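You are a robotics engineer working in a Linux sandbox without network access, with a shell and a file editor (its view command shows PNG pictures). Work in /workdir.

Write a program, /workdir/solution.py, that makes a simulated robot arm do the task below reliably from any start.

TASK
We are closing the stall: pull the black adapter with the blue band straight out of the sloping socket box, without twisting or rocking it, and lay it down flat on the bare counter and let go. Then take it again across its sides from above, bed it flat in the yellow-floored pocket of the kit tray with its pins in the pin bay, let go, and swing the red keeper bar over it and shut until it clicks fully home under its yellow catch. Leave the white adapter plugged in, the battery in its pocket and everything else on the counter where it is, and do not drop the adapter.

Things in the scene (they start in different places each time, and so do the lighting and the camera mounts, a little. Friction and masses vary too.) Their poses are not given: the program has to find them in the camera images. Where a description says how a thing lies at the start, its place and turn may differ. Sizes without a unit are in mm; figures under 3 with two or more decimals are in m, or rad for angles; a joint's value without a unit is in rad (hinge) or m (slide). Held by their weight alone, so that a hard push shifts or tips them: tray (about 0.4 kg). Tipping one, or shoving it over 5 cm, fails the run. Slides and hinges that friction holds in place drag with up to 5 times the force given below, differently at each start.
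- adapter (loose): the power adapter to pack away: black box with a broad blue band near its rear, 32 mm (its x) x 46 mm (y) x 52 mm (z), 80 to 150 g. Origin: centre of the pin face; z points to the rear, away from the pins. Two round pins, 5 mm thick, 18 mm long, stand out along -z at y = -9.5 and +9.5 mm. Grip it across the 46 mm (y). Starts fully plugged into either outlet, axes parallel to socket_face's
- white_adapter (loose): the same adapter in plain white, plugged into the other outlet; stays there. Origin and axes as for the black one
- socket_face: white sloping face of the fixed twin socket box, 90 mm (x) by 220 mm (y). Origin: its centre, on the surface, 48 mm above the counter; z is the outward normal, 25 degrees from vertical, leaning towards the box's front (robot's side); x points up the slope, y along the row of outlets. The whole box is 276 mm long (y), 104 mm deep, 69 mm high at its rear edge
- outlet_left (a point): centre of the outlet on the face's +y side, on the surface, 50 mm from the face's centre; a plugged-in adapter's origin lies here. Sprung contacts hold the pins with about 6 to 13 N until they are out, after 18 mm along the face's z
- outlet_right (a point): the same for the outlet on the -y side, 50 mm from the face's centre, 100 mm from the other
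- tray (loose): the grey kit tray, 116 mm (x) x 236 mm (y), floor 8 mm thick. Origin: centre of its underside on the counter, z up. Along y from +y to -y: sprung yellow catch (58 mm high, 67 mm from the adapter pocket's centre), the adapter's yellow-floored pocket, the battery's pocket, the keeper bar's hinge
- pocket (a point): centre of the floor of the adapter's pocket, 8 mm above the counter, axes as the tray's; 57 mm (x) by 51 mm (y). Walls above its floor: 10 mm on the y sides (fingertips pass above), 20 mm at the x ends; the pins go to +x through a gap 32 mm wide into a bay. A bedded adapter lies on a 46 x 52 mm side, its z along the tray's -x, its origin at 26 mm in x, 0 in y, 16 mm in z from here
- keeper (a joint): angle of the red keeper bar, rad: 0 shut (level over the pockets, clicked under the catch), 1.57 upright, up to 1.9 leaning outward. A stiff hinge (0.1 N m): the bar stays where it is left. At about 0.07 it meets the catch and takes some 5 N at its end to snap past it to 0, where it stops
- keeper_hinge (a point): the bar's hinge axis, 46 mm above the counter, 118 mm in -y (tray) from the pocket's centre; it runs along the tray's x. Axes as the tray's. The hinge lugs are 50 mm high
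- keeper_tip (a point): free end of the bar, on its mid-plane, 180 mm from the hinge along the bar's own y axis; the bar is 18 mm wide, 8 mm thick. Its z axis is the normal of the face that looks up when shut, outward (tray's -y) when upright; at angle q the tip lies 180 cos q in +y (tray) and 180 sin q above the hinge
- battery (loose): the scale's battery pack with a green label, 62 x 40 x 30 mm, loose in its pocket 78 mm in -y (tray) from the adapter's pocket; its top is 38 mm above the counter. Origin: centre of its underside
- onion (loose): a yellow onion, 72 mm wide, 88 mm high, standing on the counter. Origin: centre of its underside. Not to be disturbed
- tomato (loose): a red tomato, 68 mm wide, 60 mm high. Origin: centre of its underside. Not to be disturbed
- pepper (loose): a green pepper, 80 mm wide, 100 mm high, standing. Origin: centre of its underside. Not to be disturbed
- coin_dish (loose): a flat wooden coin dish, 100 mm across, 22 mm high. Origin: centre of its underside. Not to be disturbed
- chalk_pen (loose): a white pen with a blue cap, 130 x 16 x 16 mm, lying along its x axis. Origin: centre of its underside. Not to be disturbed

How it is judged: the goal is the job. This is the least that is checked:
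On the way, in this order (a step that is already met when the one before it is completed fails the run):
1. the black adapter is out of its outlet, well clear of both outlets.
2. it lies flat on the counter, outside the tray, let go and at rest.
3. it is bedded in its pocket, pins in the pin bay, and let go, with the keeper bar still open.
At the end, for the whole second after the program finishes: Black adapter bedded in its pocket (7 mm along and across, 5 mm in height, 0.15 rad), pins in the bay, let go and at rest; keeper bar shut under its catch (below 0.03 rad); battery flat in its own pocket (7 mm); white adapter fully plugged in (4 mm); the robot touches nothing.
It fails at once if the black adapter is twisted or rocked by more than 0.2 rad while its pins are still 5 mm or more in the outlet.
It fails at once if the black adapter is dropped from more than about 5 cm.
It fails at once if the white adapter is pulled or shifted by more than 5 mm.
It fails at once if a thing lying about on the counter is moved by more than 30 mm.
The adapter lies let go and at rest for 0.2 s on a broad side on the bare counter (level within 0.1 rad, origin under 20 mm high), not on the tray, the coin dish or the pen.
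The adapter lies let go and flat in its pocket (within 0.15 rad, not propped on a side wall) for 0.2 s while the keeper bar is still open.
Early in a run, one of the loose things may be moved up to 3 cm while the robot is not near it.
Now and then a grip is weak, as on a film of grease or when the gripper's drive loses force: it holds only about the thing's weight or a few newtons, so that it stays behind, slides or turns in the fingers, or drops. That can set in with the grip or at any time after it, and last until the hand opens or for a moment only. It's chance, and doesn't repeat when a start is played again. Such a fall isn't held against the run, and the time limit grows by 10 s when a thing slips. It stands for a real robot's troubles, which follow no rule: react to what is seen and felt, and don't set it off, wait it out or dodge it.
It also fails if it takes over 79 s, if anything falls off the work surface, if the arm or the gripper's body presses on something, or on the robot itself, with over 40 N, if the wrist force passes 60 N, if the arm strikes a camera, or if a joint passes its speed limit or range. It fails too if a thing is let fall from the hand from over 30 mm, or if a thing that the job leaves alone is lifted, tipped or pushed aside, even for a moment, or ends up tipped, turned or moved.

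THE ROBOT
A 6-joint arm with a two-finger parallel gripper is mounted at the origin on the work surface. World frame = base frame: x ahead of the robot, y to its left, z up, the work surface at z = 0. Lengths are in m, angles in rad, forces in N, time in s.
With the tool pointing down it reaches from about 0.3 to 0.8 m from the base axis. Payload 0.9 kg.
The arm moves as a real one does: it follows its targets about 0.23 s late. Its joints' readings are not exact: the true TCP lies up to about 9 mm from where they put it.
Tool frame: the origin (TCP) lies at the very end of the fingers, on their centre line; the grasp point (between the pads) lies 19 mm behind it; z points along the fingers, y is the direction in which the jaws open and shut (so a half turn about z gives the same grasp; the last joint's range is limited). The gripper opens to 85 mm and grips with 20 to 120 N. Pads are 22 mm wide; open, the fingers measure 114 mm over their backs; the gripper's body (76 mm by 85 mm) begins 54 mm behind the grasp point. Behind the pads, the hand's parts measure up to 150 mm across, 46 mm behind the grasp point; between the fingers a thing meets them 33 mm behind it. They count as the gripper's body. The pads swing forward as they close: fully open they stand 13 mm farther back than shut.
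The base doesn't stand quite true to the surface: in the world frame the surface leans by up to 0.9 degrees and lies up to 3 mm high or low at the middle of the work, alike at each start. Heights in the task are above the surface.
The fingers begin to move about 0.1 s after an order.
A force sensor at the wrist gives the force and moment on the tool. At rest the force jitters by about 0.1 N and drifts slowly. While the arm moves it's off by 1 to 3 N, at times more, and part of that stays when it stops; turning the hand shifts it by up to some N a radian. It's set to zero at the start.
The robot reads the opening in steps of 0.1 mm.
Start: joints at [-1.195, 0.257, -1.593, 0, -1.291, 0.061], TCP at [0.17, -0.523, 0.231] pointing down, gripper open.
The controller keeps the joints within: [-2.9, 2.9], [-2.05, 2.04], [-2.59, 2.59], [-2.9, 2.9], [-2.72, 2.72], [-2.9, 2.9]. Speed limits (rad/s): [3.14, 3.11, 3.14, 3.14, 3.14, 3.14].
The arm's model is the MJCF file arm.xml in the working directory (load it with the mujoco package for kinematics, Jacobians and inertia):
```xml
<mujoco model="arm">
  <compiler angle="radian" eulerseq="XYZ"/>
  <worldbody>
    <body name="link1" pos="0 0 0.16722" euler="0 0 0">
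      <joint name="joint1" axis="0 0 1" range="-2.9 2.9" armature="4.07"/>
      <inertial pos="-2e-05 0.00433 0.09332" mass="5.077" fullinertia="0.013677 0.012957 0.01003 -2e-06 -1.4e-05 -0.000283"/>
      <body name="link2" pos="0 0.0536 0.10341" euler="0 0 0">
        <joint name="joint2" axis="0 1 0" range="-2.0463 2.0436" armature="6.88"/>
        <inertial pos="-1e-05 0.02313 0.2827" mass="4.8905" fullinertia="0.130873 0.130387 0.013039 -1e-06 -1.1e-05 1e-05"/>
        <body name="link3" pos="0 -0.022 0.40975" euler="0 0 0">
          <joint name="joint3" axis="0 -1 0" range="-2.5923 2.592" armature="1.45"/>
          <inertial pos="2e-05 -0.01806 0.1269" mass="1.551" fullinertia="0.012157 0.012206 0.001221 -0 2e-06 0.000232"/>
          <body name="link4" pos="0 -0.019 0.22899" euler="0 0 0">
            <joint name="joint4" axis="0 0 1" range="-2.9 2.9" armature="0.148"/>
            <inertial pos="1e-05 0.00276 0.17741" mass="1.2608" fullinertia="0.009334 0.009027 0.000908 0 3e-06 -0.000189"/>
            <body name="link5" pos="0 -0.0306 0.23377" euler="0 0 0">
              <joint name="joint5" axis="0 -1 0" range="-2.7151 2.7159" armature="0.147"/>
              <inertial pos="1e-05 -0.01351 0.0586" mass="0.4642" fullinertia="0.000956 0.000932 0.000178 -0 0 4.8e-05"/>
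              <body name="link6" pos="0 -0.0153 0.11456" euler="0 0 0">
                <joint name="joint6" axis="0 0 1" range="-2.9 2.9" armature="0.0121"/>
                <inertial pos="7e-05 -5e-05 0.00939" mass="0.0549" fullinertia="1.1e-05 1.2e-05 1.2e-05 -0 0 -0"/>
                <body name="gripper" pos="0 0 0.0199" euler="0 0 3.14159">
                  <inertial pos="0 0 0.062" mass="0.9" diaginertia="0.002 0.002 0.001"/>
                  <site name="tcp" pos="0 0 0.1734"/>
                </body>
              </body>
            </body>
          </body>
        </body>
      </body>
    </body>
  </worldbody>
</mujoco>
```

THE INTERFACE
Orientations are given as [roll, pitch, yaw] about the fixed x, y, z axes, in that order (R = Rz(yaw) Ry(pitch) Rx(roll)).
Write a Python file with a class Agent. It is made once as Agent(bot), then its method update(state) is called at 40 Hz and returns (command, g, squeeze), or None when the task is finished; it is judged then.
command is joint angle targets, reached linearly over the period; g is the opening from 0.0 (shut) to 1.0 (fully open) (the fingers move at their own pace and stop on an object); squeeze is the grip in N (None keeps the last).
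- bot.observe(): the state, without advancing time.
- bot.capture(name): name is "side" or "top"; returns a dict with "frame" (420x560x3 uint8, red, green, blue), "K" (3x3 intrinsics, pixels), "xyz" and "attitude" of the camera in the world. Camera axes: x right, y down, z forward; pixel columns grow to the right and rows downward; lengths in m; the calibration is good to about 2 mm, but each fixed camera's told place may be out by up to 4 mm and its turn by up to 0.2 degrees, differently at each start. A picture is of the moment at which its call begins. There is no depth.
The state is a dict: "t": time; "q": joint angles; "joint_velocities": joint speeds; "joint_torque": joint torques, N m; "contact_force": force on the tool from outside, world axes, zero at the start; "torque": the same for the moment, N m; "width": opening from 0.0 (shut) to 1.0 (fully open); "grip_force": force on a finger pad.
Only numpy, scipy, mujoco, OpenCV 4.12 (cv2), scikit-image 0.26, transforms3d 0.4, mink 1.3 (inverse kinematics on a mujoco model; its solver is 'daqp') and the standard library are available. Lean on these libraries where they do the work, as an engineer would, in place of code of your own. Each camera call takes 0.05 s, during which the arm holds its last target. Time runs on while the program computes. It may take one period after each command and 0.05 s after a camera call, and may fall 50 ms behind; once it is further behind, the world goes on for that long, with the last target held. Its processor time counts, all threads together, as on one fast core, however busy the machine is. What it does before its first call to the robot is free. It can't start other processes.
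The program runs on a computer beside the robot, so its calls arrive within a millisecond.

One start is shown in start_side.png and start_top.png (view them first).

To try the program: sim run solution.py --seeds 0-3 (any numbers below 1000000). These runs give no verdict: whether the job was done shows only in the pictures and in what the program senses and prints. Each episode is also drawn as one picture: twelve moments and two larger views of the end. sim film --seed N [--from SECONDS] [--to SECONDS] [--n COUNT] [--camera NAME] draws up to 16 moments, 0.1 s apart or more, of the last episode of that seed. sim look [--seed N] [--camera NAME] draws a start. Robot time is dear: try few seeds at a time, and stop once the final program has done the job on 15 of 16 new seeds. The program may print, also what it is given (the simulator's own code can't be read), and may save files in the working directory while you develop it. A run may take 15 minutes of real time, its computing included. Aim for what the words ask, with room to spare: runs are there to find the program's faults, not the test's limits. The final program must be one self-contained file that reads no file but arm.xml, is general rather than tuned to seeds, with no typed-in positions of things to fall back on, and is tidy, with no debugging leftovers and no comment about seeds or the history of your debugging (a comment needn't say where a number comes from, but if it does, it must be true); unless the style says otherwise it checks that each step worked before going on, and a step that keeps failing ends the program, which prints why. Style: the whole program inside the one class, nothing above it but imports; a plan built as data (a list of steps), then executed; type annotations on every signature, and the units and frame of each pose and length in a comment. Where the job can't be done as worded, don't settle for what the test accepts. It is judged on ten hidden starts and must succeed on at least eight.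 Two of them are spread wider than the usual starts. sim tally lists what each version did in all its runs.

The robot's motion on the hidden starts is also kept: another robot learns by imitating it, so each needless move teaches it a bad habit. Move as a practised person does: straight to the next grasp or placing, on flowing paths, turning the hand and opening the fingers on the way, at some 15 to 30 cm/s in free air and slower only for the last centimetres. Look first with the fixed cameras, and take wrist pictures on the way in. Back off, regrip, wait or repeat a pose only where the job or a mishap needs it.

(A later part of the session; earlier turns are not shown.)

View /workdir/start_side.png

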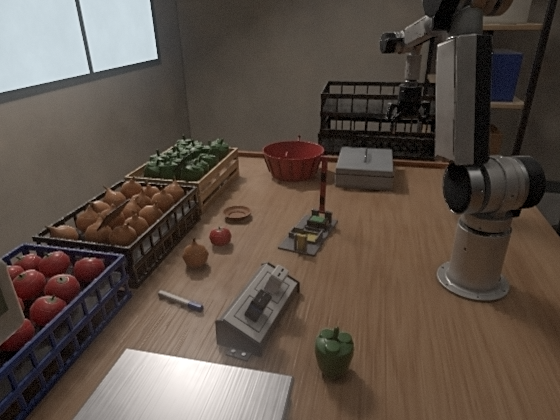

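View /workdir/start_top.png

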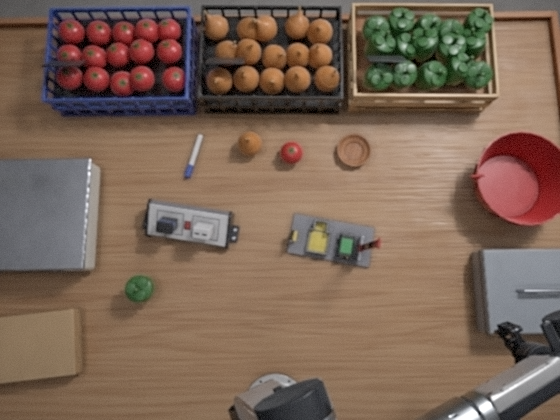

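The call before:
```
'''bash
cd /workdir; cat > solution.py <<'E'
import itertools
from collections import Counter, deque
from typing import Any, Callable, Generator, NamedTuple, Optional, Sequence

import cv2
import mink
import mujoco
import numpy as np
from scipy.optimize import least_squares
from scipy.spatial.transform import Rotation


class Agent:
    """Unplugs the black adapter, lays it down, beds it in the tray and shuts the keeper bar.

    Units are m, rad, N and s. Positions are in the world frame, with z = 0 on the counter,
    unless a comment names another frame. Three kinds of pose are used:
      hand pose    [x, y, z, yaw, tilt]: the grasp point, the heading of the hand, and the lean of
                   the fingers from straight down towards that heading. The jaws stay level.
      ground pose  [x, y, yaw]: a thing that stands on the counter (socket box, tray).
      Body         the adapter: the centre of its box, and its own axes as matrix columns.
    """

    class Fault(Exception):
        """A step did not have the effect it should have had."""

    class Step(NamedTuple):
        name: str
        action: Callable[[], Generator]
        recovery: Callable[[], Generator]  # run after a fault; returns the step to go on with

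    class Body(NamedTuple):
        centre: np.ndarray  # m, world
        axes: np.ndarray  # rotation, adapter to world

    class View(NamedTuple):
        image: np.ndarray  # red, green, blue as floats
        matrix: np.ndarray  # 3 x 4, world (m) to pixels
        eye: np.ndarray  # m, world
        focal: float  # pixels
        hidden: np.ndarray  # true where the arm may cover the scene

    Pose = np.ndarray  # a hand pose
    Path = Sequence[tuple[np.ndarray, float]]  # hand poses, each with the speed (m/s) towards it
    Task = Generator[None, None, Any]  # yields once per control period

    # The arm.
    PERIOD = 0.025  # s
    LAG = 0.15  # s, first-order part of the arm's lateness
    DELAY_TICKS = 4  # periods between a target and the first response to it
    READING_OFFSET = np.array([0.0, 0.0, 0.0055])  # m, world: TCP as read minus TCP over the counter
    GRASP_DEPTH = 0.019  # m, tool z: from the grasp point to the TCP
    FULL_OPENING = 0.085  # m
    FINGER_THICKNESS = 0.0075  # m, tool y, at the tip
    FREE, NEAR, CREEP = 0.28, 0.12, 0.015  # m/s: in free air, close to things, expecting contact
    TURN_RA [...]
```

View /workdir/m.png

```text
0 [ 0.449  0.306 -0.292] [ 0.427 -0.289  0.217] 1.3 [3.306 0.006] [True, True, True, True] [ 0.39  -0.09   0.012  0.217  0.397] 0.12 0.01 3.6 0.13425805531298274
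1 [0.447 0.291 0.269] [ 0.588 -0.295 -0.217] 1.54 [-0.384 -1.829] [True, True, True, True] [ 0.57  -0.09   0.012 -0.217  0.397] 0.37 0.01 3.6 0.17265527975370143
2 [ 0.503  0.324 -0.244] [ 0.506 -0.123  0.281] 1.62 [0.484 0.317] [True, True, True, True] [0.45  0.07  0.012 0.281 0.397] 0.10 0.01 3.7 0.13717855499096854
3 [0.466 0.215 0.048] [ 0.569 -0.259 -0.128] 1.84 [ 0.6   -0.691] [True, True, True, True] [ 0.53  -0.05   0.012 -0.128  0.397] 0.10 0.01 3.4 0.15708207638215171
4 [ 0.528  0.167 -0.132] [ 0.491 -0.294 -0.069] 1.52 [ 0.321 -0.688] [True, True, True, True] [ 0.49  -0.09   0.012 -0.069  0.397] 0.10 0.01 3.6 0.11028896916049116
5 [ 0.63   0.135 -0.255] [ 0.505 -0.219  0.277] 1.82 [-0.787  0.923] [True, True, True, True] [ 0.49  -0.01   0.012  0.277  0.397] 0.12 0.01 3.4 0.12954412749071734
6 [ 0.469  0.296 -0.073] [ 0.438 -0.153 -0.27 ] 1.44 [-0.907 -0.729] [True, True, True, True] [ 0.45   0.05   0.012 -0.27   0.397] 0.12 0.01 4.0 0.09552754370243381
7 [ 0.566  0.173 -0.163] [ 0.462 -0.315  0.299] 1.48 [-1.209 -0.197] [True, True, True, True] [ 0.46  -0.1    0.012  0.299  0.397] 0.38 0.01 3.4 0.14627565341594406
8 [0.503 0.235 0.172] [ 0.482 -0.185 -0.146] 1.28 [ 1.483 -0.404] [True, True, True, True] [ 0.5    0.02   0.012 -0.146  0.397] 0.13 0.01 3.8 0.21447892902001137
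9 [0.596 0.171 0.164] [ 0.613 -0.139 -0.113] 1.76 [1.433 1.893] [False, True, True, True] [ 0.48   0.11   0.012 -0.113  0.511] 0.12 0.15 3.7 0.1210703830406006
10 [ 0.546  0.244 -0.213] [ 0.471 -0.133 -0.217] 1.78 [-0.733  2.705] [True, True, True, True] [ 0.42   0.08   0.012 -0.217  0.397] 0.13 0.01 3.6 0.26542625716705215
11 [ 0.535  0.138 -0.281] [ 0.566 -0.246  0.106] 1.48 [-2.546 -1.496] [True, True, True, True] [ 0.44  -0.07   0.012  0.106  0.397] 0.11 0.01 3.5 0.19092467670297078
12 [ 0.517  0.301 -0.194] [ 0.434 -0.303 -0.021] 1.32 [ 0.206 -0.764] [True, True, True, True] [ 0.46  -0.07   0.012 -0.021  0.397] 0.12 0.01 3.7 0.11161647348133848
13 [ 0.54   0.223 -0.142] [ 0.545 -0.279  0.012] 1.74 [ 2.488 -0.69 ] [True, True, True, True] [ 0.53  -0.08   0.012  0.012  0.397] 0.12 0.01 3.5 0.12206354643521078
```

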